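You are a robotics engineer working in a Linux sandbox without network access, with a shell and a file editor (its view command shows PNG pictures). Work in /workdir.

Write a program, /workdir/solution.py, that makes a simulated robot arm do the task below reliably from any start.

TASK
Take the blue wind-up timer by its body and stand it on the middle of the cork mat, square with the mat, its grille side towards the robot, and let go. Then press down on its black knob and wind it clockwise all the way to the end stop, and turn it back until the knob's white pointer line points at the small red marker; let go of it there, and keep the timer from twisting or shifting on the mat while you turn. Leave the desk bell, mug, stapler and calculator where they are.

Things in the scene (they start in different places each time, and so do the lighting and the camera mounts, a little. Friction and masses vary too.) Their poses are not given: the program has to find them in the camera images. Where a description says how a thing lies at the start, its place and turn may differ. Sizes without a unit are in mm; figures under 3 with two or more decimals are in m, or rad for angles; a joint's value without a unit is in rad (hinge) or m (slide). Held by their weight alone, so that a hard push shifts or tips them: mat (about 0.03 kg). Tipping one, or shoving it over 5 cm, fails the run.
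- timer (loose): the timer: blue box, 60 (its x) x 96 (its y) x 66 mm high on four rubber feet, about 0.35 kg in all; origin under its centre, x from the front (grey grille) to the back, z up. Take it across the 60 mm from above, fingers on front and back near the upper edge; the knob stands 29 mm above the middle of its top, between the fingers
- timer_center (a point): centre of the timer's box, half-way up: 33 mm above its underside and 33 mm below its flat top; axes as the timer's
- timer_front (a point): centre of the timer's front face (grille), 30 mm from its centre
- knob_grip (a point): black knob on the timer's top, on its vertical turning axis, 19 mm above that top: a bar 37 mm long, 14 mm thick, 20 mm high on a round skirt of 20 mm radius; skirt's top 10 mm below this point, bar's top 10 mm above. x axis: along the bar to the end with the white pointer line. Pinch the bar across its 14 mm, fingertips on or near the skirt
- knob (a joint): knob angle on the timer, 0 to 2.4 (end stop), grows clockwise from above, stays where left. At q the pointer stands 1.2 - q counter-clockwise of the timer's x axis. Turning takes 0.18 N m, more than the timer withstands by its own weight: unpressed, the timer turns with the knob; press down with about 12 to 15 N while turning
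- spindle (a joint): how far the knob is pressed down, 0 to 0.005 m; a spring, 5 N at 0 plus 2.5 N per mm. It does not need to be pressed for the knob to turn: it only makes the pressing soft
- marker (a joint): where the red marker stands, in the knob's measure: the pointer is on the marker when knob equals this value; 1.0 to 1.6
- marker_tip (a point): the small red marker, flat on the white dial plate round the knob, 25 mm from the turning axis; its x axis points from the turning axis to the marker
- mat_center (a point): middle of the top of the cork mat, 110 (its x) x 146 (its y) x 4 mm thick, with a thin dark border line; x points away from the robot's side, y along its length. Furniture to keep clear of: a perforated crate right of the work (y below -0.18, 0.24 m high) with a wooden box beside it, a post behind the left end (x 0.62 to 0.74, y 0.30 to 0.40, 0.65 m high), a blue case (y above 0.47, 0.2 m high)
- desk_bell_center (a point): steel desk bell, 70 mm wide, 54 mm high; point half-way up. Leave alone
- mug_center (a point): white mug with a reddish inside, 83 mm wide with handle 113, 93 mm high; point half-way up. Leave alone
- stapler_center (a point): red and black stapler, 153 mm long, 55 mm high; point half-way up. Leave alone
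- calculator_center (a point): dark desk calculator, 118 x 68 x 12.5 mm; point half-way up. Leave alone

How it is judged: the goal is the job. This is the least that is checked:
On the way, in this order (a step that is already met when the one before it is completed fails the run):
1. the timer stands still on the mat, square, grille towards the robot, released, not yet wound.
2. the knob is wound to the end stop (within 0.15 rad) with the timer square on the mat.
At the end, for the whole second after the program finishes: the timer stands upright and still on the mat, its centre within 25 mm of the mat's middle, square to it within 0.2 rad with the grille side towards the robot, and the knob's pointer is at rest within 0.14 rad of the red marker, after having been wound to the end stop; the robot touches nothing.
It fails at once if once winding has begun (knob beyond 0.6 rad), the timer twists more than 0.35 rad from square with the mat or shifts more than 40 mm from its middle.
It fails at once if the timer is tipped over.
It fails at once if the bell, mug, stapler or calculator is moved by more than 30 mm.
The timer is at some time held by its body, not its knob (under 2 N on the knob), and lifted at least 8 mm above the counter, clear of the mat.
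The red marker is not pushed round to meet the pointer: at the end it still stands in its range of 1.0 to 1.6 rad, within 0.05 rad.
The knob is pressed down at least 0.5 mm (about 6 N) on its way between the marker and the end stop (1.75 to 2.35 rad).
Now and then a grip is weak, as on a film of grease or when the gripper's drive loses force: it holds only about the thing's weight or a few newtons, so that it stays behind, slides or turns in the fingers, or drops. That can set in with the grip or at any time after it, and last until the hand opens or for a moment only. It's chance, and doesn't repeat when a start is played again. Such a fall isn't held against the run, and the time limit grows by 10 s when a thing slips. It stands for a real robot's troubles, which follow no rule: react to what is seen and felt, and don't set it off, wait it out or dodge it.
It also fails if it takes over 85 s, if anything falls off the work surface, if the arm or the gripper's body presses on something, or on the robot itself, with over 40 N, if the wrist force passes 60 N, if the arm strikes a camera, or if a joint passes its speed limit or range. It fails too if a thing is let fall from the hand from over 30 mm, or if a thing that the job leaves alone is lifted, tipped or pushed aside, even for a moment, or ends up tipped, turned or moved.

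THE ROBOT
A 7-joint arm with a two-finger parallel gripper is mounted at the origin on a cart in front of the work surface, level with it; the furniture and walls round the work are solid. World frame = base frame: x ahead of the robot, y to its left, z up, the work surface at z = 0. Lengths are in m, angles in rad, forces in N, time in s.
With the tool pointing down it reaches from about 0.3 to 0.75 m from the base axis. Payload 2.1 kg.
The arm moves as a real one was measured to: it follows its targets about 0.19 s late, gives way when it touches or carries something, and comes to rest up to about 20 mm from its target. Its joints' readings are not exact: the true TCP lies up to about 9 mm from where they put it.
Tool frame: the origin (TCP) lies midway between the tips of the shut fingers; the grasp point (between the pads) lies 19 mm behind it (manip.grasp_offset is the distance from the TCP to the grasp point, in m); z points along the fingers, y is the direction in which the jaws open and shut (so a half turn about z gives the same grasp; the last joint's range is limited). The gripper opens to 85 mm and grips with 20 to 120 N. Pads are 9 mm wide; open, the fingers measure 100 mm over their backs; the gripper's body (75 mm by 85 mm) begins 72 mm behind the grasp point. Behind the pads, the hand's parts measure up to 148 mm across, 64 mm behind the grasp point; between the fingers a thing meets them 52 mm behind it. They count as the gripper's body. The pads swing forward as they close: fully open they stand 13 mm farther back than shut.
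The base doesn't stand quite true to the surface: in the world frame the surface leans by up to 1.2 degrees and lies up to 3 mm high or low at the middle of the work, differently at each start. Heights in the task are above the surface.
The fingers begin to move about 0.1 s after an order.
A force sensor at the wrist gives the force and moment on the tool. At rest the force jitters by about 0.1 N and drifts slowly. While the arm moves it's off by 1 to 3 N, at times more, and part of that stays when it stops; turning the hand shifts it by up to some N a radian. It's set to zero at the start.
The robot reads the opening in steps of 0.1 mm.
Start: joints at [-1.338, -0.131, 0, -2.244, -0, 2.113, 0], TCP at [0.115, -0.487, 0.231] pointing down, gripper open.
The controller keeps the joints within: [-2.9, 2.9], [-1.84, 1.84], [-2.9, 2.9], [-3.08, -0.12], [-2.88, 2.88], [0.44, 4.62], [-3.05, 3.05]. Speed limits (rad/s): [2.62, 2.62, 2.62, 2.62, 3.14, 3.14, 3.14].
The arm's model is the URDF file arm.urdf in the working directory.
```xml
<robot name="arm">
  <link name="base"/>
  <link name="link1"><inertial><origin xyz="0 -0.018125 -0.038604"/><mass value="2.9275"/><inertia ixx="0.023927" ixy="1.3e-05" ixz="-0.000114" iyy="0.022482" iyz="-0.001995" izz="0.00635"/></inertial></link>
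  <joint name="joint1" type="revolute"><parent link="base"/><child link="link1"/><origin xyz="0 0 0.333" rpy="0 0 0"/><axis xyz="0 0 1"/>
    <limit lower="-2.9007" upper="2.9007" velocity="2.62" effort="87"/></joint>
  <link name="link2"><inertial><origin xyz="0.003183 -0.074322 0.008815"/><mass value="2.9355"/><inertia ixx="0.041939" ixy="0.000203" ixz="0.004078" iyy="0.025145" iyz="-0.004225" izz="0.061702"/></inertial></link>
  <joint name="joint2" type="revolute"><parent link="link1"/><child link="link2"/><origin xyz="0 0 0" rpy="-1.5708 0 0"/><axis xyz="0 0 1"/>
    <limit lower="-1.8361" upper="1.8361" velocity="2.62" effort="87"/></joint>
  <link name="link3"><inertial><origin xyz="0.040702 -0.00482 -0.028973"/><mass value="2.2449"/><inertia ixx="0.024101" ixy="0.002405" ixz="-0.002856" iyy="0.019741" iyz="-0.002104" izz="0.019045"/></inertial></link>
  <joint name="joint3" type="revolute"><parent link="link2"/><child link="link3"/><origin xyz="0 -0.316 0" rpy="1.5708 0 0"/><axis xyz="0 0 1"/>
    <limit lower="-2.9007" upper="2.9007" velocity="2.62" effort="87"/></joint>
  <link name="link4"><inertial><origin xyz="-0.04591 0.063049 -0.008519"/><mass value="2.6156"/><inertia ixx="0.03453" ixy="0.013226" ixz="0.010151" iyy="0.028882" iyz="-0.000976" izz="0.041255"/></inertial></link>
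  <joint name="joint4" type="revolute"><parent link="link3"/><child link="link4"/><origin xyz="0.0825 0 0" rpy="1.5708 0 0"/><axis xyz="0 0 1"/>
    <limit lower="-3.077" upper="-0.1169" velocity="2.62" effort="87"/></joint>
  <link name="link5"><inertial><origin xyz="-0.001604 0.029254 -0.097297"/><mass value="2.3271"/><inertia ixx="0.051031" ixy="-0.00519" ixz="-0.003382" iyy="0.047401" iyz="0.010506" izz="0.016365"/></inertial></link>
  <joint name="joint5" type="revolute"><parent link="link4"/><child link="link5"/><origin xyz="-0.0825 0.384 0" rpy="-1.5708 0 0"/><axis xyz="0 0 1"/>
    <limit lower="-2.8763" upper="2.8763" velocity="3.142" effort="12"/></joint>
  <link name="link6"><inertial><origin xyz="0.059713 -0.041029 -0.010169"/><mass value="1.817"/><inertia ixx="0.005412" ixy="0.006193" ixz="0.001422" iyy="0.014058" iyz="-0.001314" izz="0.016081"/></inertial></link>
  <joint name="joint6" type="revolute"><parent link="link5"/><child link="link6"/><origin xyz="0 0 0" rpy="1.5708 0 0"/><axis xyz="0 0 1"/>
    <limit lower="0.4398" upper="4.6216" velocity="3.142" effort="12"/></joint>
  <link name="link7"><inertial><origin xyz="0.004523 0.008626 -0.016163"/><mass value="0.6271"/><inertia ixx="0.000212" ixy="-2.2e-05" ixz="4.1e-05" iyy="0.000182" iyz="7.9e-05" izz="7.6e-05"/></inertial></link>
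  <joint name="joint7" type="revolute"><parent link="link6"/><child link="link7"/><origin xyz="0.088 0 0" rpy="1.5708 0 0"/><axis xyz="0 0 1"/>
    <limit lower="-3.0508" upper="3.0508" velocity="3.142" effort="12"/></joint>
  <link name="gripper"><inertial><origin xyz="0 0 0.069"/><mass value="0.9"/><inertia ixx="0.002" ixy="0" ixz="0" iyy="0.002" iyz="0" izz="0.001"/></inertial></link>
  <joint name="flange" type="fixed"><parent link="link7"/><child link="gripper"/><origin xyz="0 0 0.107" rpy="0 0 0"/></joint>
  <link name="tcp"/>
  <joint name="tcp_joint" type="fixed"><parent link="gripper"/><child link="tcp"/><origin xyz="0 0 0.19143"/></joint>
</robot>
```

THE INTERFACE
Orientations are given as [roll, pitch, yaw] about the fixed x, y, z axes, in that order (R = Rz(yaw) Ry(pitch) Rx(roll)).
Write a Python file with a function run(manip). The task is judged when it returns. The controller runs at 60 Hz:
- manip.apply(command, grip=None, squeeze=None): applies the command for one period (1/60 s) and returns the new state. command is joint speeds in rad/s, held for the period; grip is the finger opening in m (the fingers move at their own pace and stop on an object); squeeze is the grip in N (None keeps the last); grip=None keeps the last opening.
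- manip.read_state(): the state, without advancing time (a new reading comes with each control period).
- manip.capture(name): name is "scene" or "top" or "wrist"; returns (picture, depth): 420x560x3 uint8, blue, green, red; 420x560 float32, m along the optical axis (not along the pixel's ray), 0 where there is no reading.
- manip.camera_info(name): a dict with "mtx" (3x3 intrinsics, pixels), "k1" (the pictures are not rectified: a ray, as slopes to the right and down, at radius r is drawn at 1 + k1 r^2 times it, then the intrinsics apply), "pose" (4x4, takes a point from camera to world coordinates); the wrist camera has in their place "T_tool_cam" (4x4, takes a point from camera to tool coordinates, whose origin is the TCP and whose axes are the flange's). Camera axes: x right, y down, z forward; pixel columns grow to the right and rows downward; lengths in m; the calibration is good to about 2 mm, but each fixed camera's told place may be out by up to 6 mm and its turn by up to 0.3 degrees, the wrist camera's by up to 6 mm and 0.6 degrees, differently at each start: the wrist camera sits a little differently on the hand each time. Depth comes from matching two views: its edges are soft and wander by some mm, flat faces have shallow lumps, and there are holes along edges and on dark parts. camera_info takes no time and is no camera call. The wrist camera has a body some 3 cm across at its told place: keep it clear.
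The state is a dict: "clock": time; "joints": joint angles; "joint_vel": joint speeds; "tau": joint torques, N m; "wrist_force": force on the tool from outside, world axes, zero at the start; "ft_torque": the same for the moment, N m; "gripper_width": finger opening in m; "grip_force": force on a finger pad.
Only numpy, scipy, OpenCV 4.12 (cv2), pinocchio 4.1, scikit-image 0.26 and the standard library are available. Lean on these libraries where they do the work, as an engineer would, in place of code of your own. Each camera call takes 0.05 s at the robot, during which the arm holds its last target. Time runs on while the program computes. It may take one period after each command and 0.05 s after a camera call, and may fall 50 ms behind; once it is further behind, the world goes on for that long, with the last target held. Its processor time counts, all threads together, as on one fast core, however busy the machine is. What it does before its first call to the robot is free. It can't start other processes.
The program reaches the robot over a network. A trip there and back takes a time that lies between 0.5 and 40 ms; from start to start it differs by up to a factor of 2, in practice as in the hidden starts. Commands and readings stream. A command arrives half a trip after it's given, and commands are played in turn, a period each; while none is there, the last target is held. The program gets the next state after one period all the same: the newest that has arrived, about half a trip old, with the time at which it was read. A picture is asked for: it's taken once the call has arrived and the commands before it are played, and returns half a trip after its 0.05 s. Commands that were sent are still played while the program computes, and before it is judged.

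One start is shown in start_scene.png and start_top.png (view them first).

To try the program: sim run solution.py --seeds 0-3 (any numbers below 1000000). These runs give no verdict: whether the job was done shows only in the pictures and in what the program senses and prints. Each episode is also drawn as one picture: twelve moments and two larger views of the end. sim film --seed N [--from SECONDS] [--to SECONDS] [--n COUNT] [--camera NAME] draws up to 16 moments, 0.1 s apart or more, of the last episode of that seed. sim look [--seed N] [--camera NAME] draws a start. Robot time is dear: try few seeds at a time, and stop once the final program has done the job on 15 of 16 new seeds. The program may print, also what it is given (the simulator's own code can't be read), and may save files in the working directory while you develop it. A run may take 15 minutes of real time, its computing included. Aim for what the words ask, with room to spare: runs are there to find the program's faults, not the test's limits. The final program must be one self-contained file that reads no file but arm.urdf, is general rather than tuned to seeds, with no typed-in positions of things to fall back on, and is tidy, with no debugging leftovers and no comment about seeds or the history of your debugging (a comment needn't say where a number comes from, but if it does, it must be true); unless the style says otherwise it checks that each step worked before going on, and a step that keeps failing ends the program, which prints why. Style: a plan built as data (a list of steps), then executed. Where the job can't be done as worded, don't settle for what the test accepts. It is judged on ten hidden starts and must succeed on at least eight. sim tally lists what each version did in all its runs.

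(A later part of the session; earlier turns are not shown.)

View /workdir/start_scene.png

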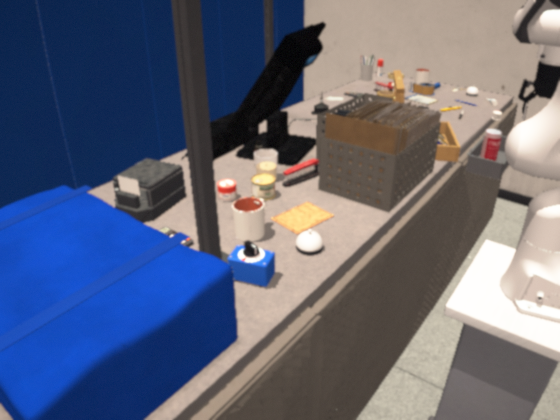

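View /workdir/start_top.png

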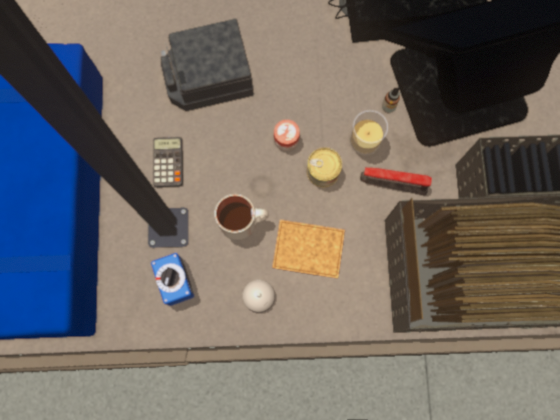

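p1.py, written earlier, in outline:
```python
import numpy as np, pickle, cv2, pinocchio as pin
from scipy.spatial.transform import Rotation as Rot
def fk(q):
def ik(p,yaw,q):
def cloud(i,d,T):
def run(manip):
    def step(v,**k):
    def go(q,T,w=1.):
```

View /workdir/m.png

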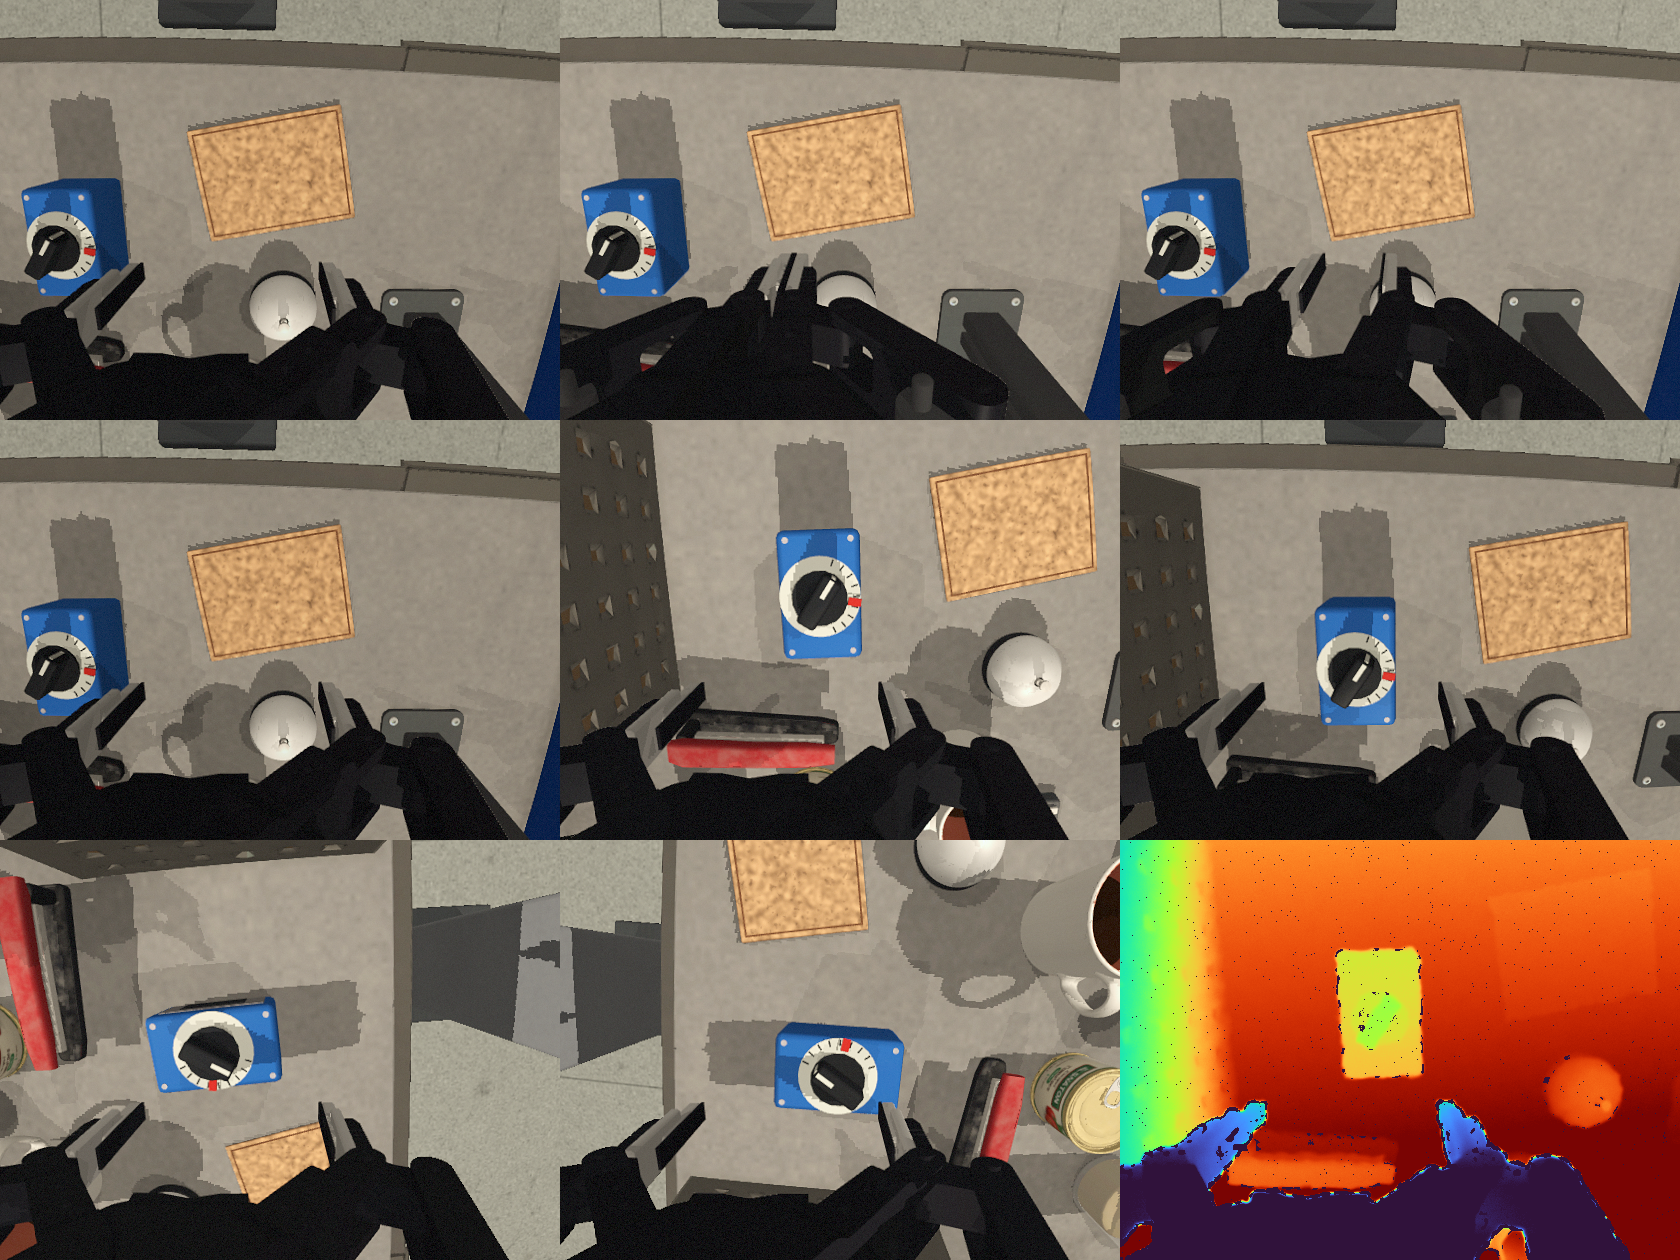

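```bash
cd /workdir; cat > a2.py <<'E'
from p1 import *
np.set_printoptions(precision=3,suppress=True,linewidth=200)
o=pickle.load(open('d/p1.pkl','rb'));L=o['log']
T=np.array([l[0] for l in L]);Q=np.array([l[1]['joints'] for l in L]);V=np.array([l[1]['joint_vel'] for l in L]);tau=np.array([l[1]['tau'] for l in L])
G=np.array([pin.computeGeneralizedGravity(M,D,q).copy() for q in Q])
print('q noise',Q[320:400].std(0)*1e3,'tau',tau[320:400].std(0))
print((tau-G)[::60])
Js=[pin.computeFrameJacobian(M,D,q,M.getFrameId('gripper'),pin.LOCAL_WORLD_ALIGNED).copy() for q in Q]
from scipy.signal import savgol_filter
A_=savgol_filter(V,9,2,deriv=1,delta=1/60,axis=0)
for dl in range(0,5):
    A=[];b=[]
    for i in range(10,len(L)):
        e=T[i-dl]-Q[i];J=Js[i];v=V[i]
        A.append(np.c_[np.diag(e),J[:3].T@J[:3]@e,J[3:].T@J[3:]@e,-np.diag(v),-J[:3].T@J[:3]@v,-J[3:].T@J[3:]@v,np.eye(7)]);b.append(tau[i]-G[i])
    A=np.vstack(A);b=np.hstack(b);x=np.linalg.lstsq(A,b,rcond=None)[0];print(dl,x,(A@x-b).std())
Kq=np.array([40,30,50,25,35,25,10.]);Dq=np.array([4,6,5,5,3,2,1.])
for kx in(400,750):
 for dl in range(0,6):
  R=np.array([(np.diag(Kq)+J.T@np.diag([kx]*3+[15]*3)@J)@(T[max(i-dl,0)]-Q[i])-(np.diag(Dq)+J.T@np.diag([37]*3+[2]*3)@J)@V[i]-pin.rnea(M,D,Q[i],V[i],A_[i])+G[i] for i,J in enumerate(Js)])
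  r=[]
  for j in (0,1,3,5,6):
    m=abs(V[:,j])>.02;A=np.c_[np.sign(V[m,j]),V[m,j],A_[m,j],np.ones(m.sum())];x=np.linalg.lstsq(A,R[m,j],rcond=None)[0];r.append(np.r_[x,(A@x-R[m,j]).std()].round(2).tolist())
  print(kx,dl,r)
E
python3 a2.py
```

View /workdir/pics/film_2_25.png

```text
q noise [0.004 0.004 0.004 0.01  0.004 0.004 0.004] tau [0.004 0.004 0.004 0.004 0.004 0.004 0.004]
[[ 0.44  -0.639  0.448  0.327  0.015  0.091  0.   ]
 [-0.649 -2.251 -0.653 -0.618  0.13  -0.994 -0.179]
 [ 2.531  0.913  1.293 -0.254  0.484  0.284  0.283]
 [-1.272 -0.276 -1.793  0.347  0.054  0.839  0.438]
 [ 0.589  0.507 -0.356  1.713  0.208  0.768  0.451]
 [ 0.508 -0.769 -0.418  1.946  0.168  0.601  0.458]
 [ 0.5   -0.764 -0.425  1.953  0.167  0.601  0.464]
 [ 0.512 -0.763 -0.425  1.945  0.159  0.591  0.454]
 [ 0.499 -0.773 -0.427  1.942  0.174  0.596  0.455]
 [ 0.506 -0.766 -0.422  1.932  0.167  0.599  0.447]
 [-0.267 -0.154 -0.127  1.866 -0.178  0.746 -0.455]
 [ 0.181 -0.318  0.651  1.998 -0.135  0.655 -0.461]
 [ 1.44  -3.177  1.468 -0.643 -0.021  0.77  -0.187]
 [ 0.526 -1.991  0.599  0.09   0.191  0.84   0.435]
 [ 0.601 -1.973  0.743  0.07  -0.106  0.83  -0.534]
 [ 0.614 -2.147  0.734  0.309 -0.058  0.892 -0.344]
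 [ 0.769 -2.146  0.894  0.309 -0.159  0.894 -0.462]
 [ 0.61  -2.147  0.739  0.316 -0.059  0.905  0.487]
 [ 0.553 -2.095  0.688  0.247 -0.032  0.831  0.259]
 [ 0.226 -2.097  0.355  0.244  0.192  0.825  0.458]
 [ 0.217 -0.872  0.346  0.248  0.192  0.984  0.461]
 [ 0.223 -0.974  0.344  0.381  0.192  0.96   0.459]
 [ 0.222 -2.342  0.361  1.45   0.187  0.494  0.456]
 [ 0.155 -0.812  0.298  2.095  0.202  0.342  0.45 ]
 [ 0.155 -0.521  0.297  1.929  0.187  0.264  0.449]
 [ 0.23  -1.45   0.362  0.207  0.191  0.141  0.449]
 [ 0.683 -1.423  0.737  0.283  0.198  0.15   0.457]]
0 [    9.582    29.183    73.425    25.124 -1384.345    22.649     4.092   217.984     3.793     2.656     7.053     7.593     6.011    -9.521     3.006     0.66     33.335     0.964     0.238
    -0.703     0.179     0.812     0.052     0.3       0.121] 0.22990485643066236
1 [   11.512    30.044    71.722    25.426 -1229.71     24.042     4.681   248.229     4.649     2.834     7.133     7.354     6.088    -9.676     3.043     0.729    35.385     1.088     0.224
    -0.644     0.17      0.778     0.047     0.276     0.106] 0.2085533546749505
2 [   14.106    30.654    69.862    25.395 -1033.317    25.368     5.155   283.149     5.655     3.055     7.156     6.881     6.064    -9.824     3.031     0.756    37.241     1.213     0.206
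    -0.579     0.161     0.737     0.041     0.251     0.091] 0.18718850250708954
3 [  17.474   30.98    67.912   24.962 -791.036   26.629    5.4    322.838    6.759    3.303    7.128    6.147    5.93    -9.887    2.971    0.726   38.694    1.322    0.185   -0.508    0.15     0.688
    0.036    0.224    0.077] 0.16800337780896024
4 [  21.542   31.04    65.988   24.088 -502.678   27.844    5.331  366.734    7.867    3.531    7.062    5.139    5.683   -9.747    2.866    0.634   39.441    1.393    0.16    -0.434    0.137    0.635
    0.03     0.198    0.067] 0.15501153962012804
400 0 [[1.49, 10.96, 1.91, -0.44, 0.86], [1.43, 6.42, 1.69, -0.74, 0.64], [1.03, 1.71, 0.61, 0.34, 0.51], [0.79, 2.19, 0.29, -0.08, 0.15], [0.06, 2.83, 0.37, 0.12, 0.8]]
400 1 [[1.33, 9.16, 1.53, -0.39, 0.68], [1.37, 5.4, 1.42, -0.74, 0.51], [1.0, 1.65, 0.52, 0.38, 0.42], [0.8, 1.78, 0.24, -0.09, 0.12], [0.09, 2.42, 0.29, 0.12, 0.75]]
400 2 [[1.19, 7.31, 1.16, -0.33, 0.52], [1.31, 4.32, 1.15, -0.73, 0.38], [0.97, 1.56, 0.43, 0.41, 0.33], [0.81, 1.36, 0.19, -0.1, 0.1], [0.13, 2.0, 0.23, 0.13, 0.7]]
400 3 [[1.05, 5.41, 0.83, -0.27, 0.36], [1.25, 3.2, 0.89, -0.73, 0.27], [0.94, 1.45, 0.34, 0.45, 0.23], [0.83, 0.93, 0.15, -0.1, 0.07], [0.16, 1.58, 0.16, 0.14, 0.67]]
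400 4 [[0.91, 3.48, 0.52, -0.2, 0.2], [1.21, 2.03, 0.65, -0.72, 0.19], [0.91, 1.3, 0.26, 0.49, 0.14], [0.84, 0.49, 0.11, -0.11, 0.05], [0.21, 1.15, 0.1, 0.15, 0.65]]
400 5 [[0.78, 1.5, 0.25, -0.13, 0.07], [1.17, 0.81, 0.42, -0.72, 0.16], [0.89, 1.13, 0.17, 0.53, 0.07], [0.86, 0.05, 0.08, -0.12, 0.04], [0.25, 0.71, 0.05, 0.16, 0.64]]
750 0 [[3.37, 22.8, 3.68, -1.62, 1.98], [1.92, 17.35, 3.57, -1.19, 1.8], [1.77, 0.55, 0.44, 0.15, 1.54], [0.45, 4.3, 0.09, 0.01, 0.54], [0.06, 2.83, 0.37, 0.12, 0.8]]
750 1 [[3.09, 20.07, 3.08, -1.5, 1.71], [1.82, 15.71, 3.14, -1.18, 1.58], [1.71, 0.63, 0.34, 0.22, 1.38], [0.48, 3.81, 0.04, -0.01, 0.49], [0.09, 2.42, 0.29, 0.12, 0.75]]
750 2 [[2.81, 17.26, 2.52, -1.37, 1.45], [1.73, 13.98, 2.72, -1.17, 1.36], [1.66, 0.68, 0.25, 0.3, 1.21], [0.51, 3.31, -0.01, -0.03, 0.45], [0.13, 2.0, 0.23, 0.13, 0.7]]
750 3 [[2.54, 14.39, 2.01, -1.23, 1.2], [1.66, 12.18, 2.32, -1.16, 1.15], [1.61, 0.69, 0.15, 0.37, 1.03], [0.55, 2.8, -0.05, -0.05, 0.4], [0.16, 1.58, 0.16, 0.14, 0.67]]
750 4 [[2.28, 11.45, 1.53, -1.08, 0.97], [1.59, 10.3, 1.94, -1.15, 0.95], [1.57, 0.67, 0.05, 0.45, 0.85], [0.58, 2.28, -0.08, -0.06, 0.36], [0.21, 1.15, 0.1, 0.15, 0.65]]
750 5 [[2.02, 8.46, 1.1, -0.93, 0.76], [1.54, 8.34, 1.59, -1.15, 0.77], [1.53, 0.61, -0.05, 0.52, 0.67], [0.62, 1.76, -0.11, -0.08, 0.32], [0.25, 0.71, 0.05, 0.16, 0.64]]
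```

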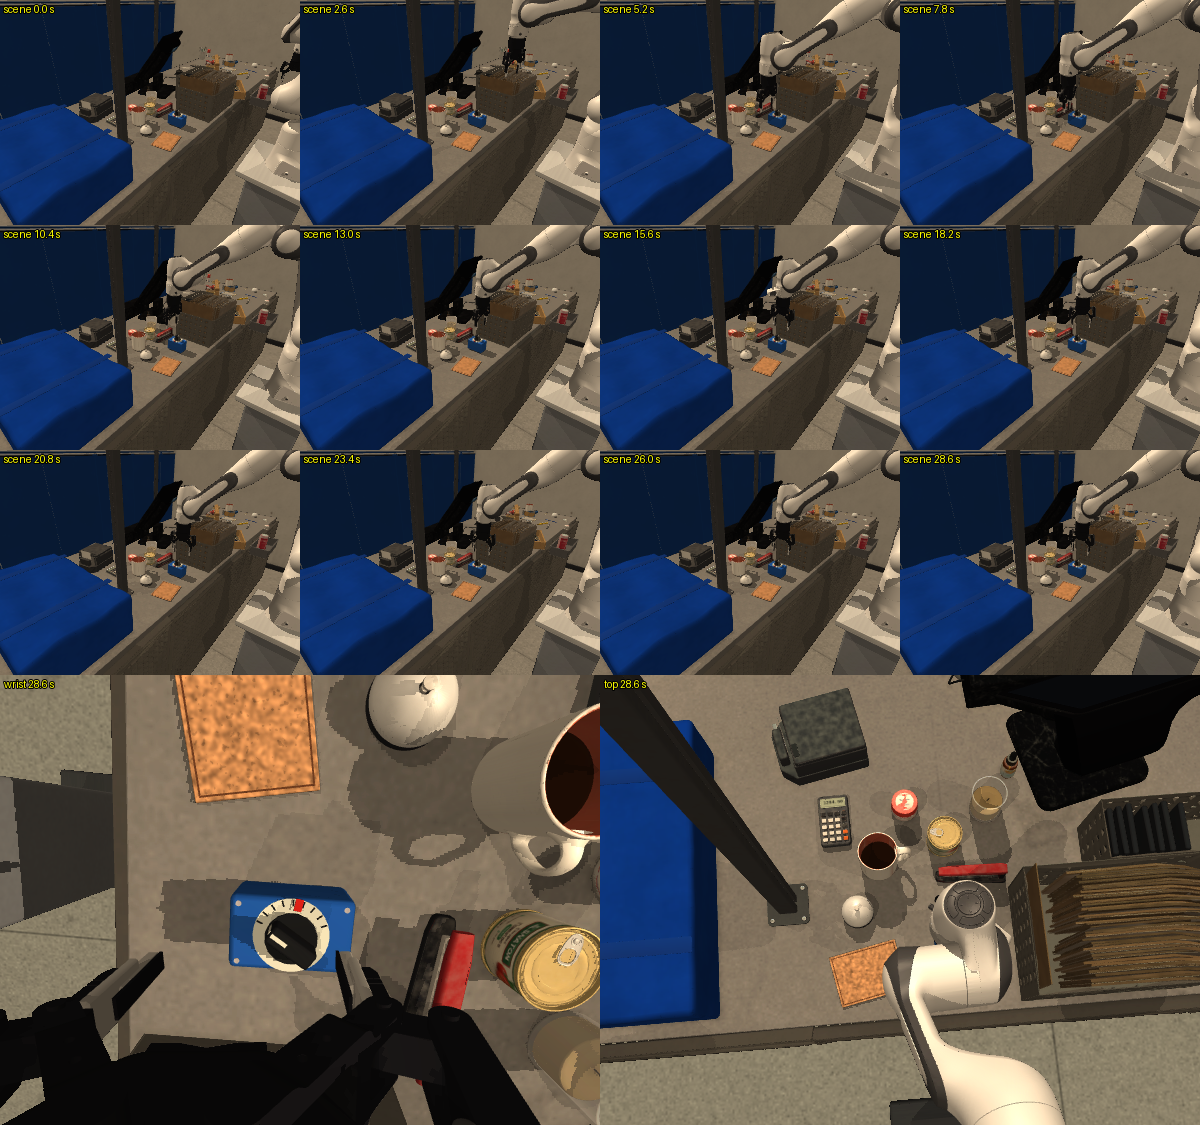

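```bash
cd /workdir; cat > a3.py <<'E'
from p1 import *
from collections import deque
np.set_printoptions(precision=1,suppress=True,linewidth=200)
Kq=np.array([40,30,50,25,35,25,10.]);Dq=np.array([4,6,5,5,3,2,1.]);FR=np.array([.7,1.15,.7,.88,.7,.86,.45]);GF=M.getFrameId('gripper')
def KD(q):
    J=pin.computeFrameJacobian(M,D,q,GF,pin.LOCAL_WORLD_ALIGNED)
    return np.diag(Kq)+J.T@np.diag([400]*3+[15]*3)@J,np.diag(Dq)+J.T@np.diag([37]*3+[2]*3)@J
def trial(fs,ki,kp,c,dl):
    p=np.array([.55,.1,.2]);qd=ik(p,0,np.array([0,0,0,-2,0,2,0.]));q=qd.copy();v=np.zeros(7);buf=deque([q.copy()]*dl);h=deque([q.copy()]*6,6);s=np.zeros(7);I=np.zeros(7);out=[];y=0
    for dp,dy,T in(([.05,.2,-.05],1,1.5),([0,0,-.1],0,1.5),([0,0,-.01],0,1),([.003,-.003,.002],0,.5),([-.06,.02,0],-1,1.)):
        n=int(T*60);E=[]
        for i in range(n+60):
            u=min(1,(i+1)/n);u=10*u**3-15*u**4+6*u**5
            if i==0: qa=qd;qb=ik(p+dp,y+dy,qd)
            qn=qa+u*(qb-qa);vd=(qn-qd)*60;qd=qn;e=h[0]-q;past=(h[1]-h[0])*60;h.append(qd);K,Dm=KD(qd)
            calm=1/(1+(abs(past).max()/.15)**2)
            drive=vd+2*calm*np.sign(e)*np.maximum(abs(e)-.0004,0)
            s=np.clip(s+np.clip(drive/.01,-.25,.25),-1,1);I+=ki*calm*K@e/60
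            buf.append(qd+kp*calm*e+np.linalg.solve(K,Dm@vd+c*FR*s+I));t=buf.popleft()
            K,Dm=KD(q);Mm=pin.crba(M,D,q);Mm=np.triu(Mm)+np.triu(Mm,1).T+.1*np.eye(7)
            for _ in range(3):
                dt=1/180;A=Mm/dt+Dm;b=Mm@v/dt+K@(t-q)+np.array([0,.7,0,-.5,0,.1,0])
                for _ in range(6):
                    for j in range(7):
                        r=b[j]-A[j]@v+A[j,j]*v[j];v[j]=np.sign(r)*max(abs(r)-fs*FR[j],0)/A[j,j]
                q=q+v*dt
            E.append(1e3*np.linalg.norm((fk(q)-fk(h[0]))[:3,3]))
        p=p+dp;y+=dy;out+=[max(E),E[n+15],max(E[n+40:])]
    return np.array(out)
for ki,kp,c in((2.5,0,0),(2.5,0,.75),(3,.5,.75),(4,.8,.75),(3,.5,.9)):
    for fs,dl in((.75,5),(1,5),(1.3,6)): print(ki,kp,c,fs,trial(fs,ki,kp,c,dl))
E
python3 a3.py
cat > a4.py <<'E'
from p1 import *
np.set_printoptions(precision=4,suppress=True,linewidth=200)
o=pickle.load(open('d/p1.pkl','rb'));i=o['wi'];out=[]
for (im,d),s in o['pics'][4:]:
    T=fk(s['joints'])@i['T_tool_cam'];P=cloud(i,d,T);f=im.astype(float)+1
    b=((f[...,0]-f[...,2])/(f[...,0]+f[...,2])>.3)&(d>0)&(P[...,2]>.055)&(P[...,2]<.09);c=np.median(P[b],0)
    m=(abs(P[...,2])<.015)&(d>0);A=np.c_[P[m][:,:2]-c[:2],np.ones(m.sum())];x=np.linalg.lstsq(A,P[m][:,2],rcond=None)[0];print(c,P[b][:,2].std(),x,(A@x-P[m][:,2]).std())
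    g=(np.arange(480)-240)*.00025;X,Y=np.meshgrid(g,g);Q=(np.dstack([X,Y,0*X])+c-T[:3,3])@T[:3,:3];a=Q[...,:2]/Q[...,2:];a=a*(1+i['k1']*(a**2).sum(2,keepdims=True))*i['mtx'][0,0]+i['mtx'][:2,2]
    O=cv2.remap(im,a.astype('f4'),None,1);out.append(O);f=O.astype(float)+1
    n,l,st,ce=cv2.connectedComponentsWithStats(((f[...,0]-f[...,2])/(f[...,0]+f[...,2])<.25).astype('u1'))
    k=(st[:,4]<900)&(st[:,4]>60);S=(ce[k]-240)*.25;print(st[k,4]/16,S.mean(0)+c[:2]*1000,np.linalg.norm(S[:,None]-S,axis=2)[np.triu_indices(len(S),1)])
cv2.imwrite('m.png',np.hstack(out))
E
python3 a4.py
```

View /workdir/m.png

```text
2.5 0 0 0.75 [ 9.6  3.7  1.6 10.5  1.   1.8  4.4  2.9  2.2  3.8  2.9  1.9 10.5  0.9  2.7]
2.5 0 0 1 [ 9.5  3.5  0.9 10.7  2.4  2.9  5.3  3.6  3.5  4.5  3.5  3.  13.1  2.7  2.4]
2.5 0 0 1.3 [14.2  4.1  2.  11.4  6.8  2.2  6.6  4.2  4.3  5.   4.8  3.5 17.9  4.8  3. ]
2.5 0 0.75 0.75 [10.7  2.5  3.2  5.4  2.3  1.9  1.6  0.4  1.1  1.6  1.1  1.1  6.2  2.3  2.8]
2.5 0 0.75 1 [10.3  2.9  3.3  5.4  1.6  1.8  2.7  0.6  0.4  2.   1.6  0.4  6.8  3.5  2.6]
2.5 0 0.75 1.3 [9.6 4.1 3.2 8.6 1.8 2.  3.8 1.5 1.5 2.2 2.2 2.2 8.4 3.5 3.3]
3 0.5 0.75 0.75 [10.5  4.7  3.   4.6  2.4  1.1  1.2  0.6  0.8  1.6  0.7  1.2  7.2  1.7  3.1]
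3 0.5 0.75 1 [10.2  3.6  2.5  4.3  2.   0.6  1.8  0.6  0.6  2.   0.9  0.7  6.   2.4  1.3]
3 0.5 0.75 1.3 [9.1 2.2 1.9 6.5 1.1 1.  3.4 2.1 0.4 2.8 2.5 0.3 8.1 2.5 2.3]
4 0.8 0.75 0.75 [10.5  6.7  5.   4.5  2.5  1.4  1.5  0.6  0.8  2.3  0.1  1.9  6.7  2.3  5.5]
4 0.8 0.75 1 [10.1  5.4  3.8  4.   1.5  0.8  1.3  0.6  0.5  1.7  1.5  1.   5.8  1.6  3.8]
4 0.8 0.75 1.3 [9.2 3.6 3.6 5.7 1.5 0.8 3.3 1.2 1.1 2.6 1.3 0.8 8.4 1.9 1.5]
3 0.5 0.9 0.75 [10.8  5.   3.5  4.9  3.4  2.6  3.1  0.7  2.6  3.4  2.2  2.3  7.4  1.7  4.8]
3 0.5 0.9 1 [10.4  4.2  2.7  4.4  2.1  1.1  1.2  0.4  0.9  1.6  0.8  0.4  6.2  2.   2.9]
3 0.5 0.9 1.3 [9.3 2.5 2.4 5.3 1.6 0.2 2.9 1.4 0.2 2.4 1.7 0.3 7.3 2.9 1.9]
[0.5453 0.0012 0.0673] 0.002401091002965977 [-0.0157 -0.0198  0.002 ] 0.0026516535670302716
[19.75 19.  ] [528.9725   0.2613] [46.6144]
[0.5415 0.0026 0.0672] 0.002780977801224165 [-0.0118 -0.0164  0.0018] 0.0026968750452566353
[20.8125 19.1875] [529.7092   0.3567] [46.7312]
[0.5524 0.0007 0.0675] 0.0024319001528162305 [ 0.0013 -0.0178  0.0017] 0.0027222809674615936
[20.1875  9.1875 20.5    13.125 ] [570.1561   7.6493] [81.6671 46.3403 94.0264 93.9663 46.2082 81.9671]
[0.546  0.0112 0.067 ] 0.003018452222892582 [-0.0157 -0.0067  0.0017] 0.002936567948650903
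[21.25   20.0625 12.9375] [550.0145   7.5356] [46.7358 94.7244 82.099 ]
```

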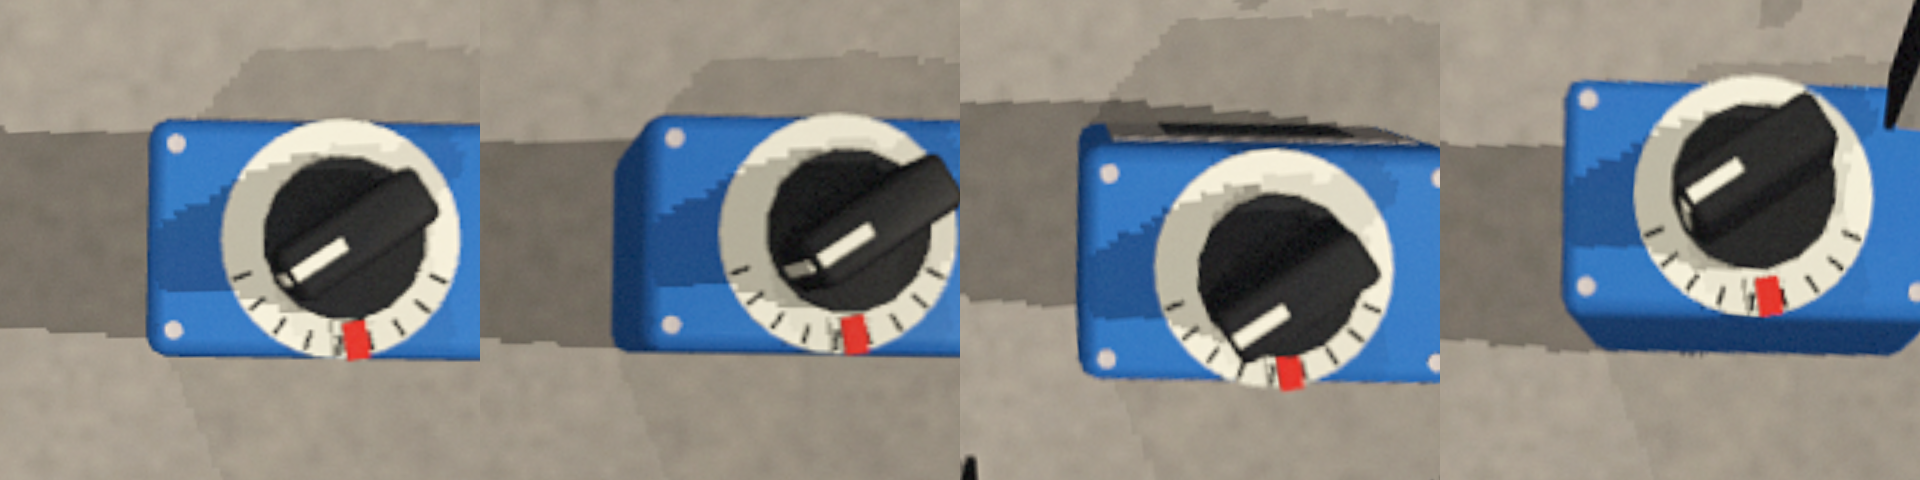

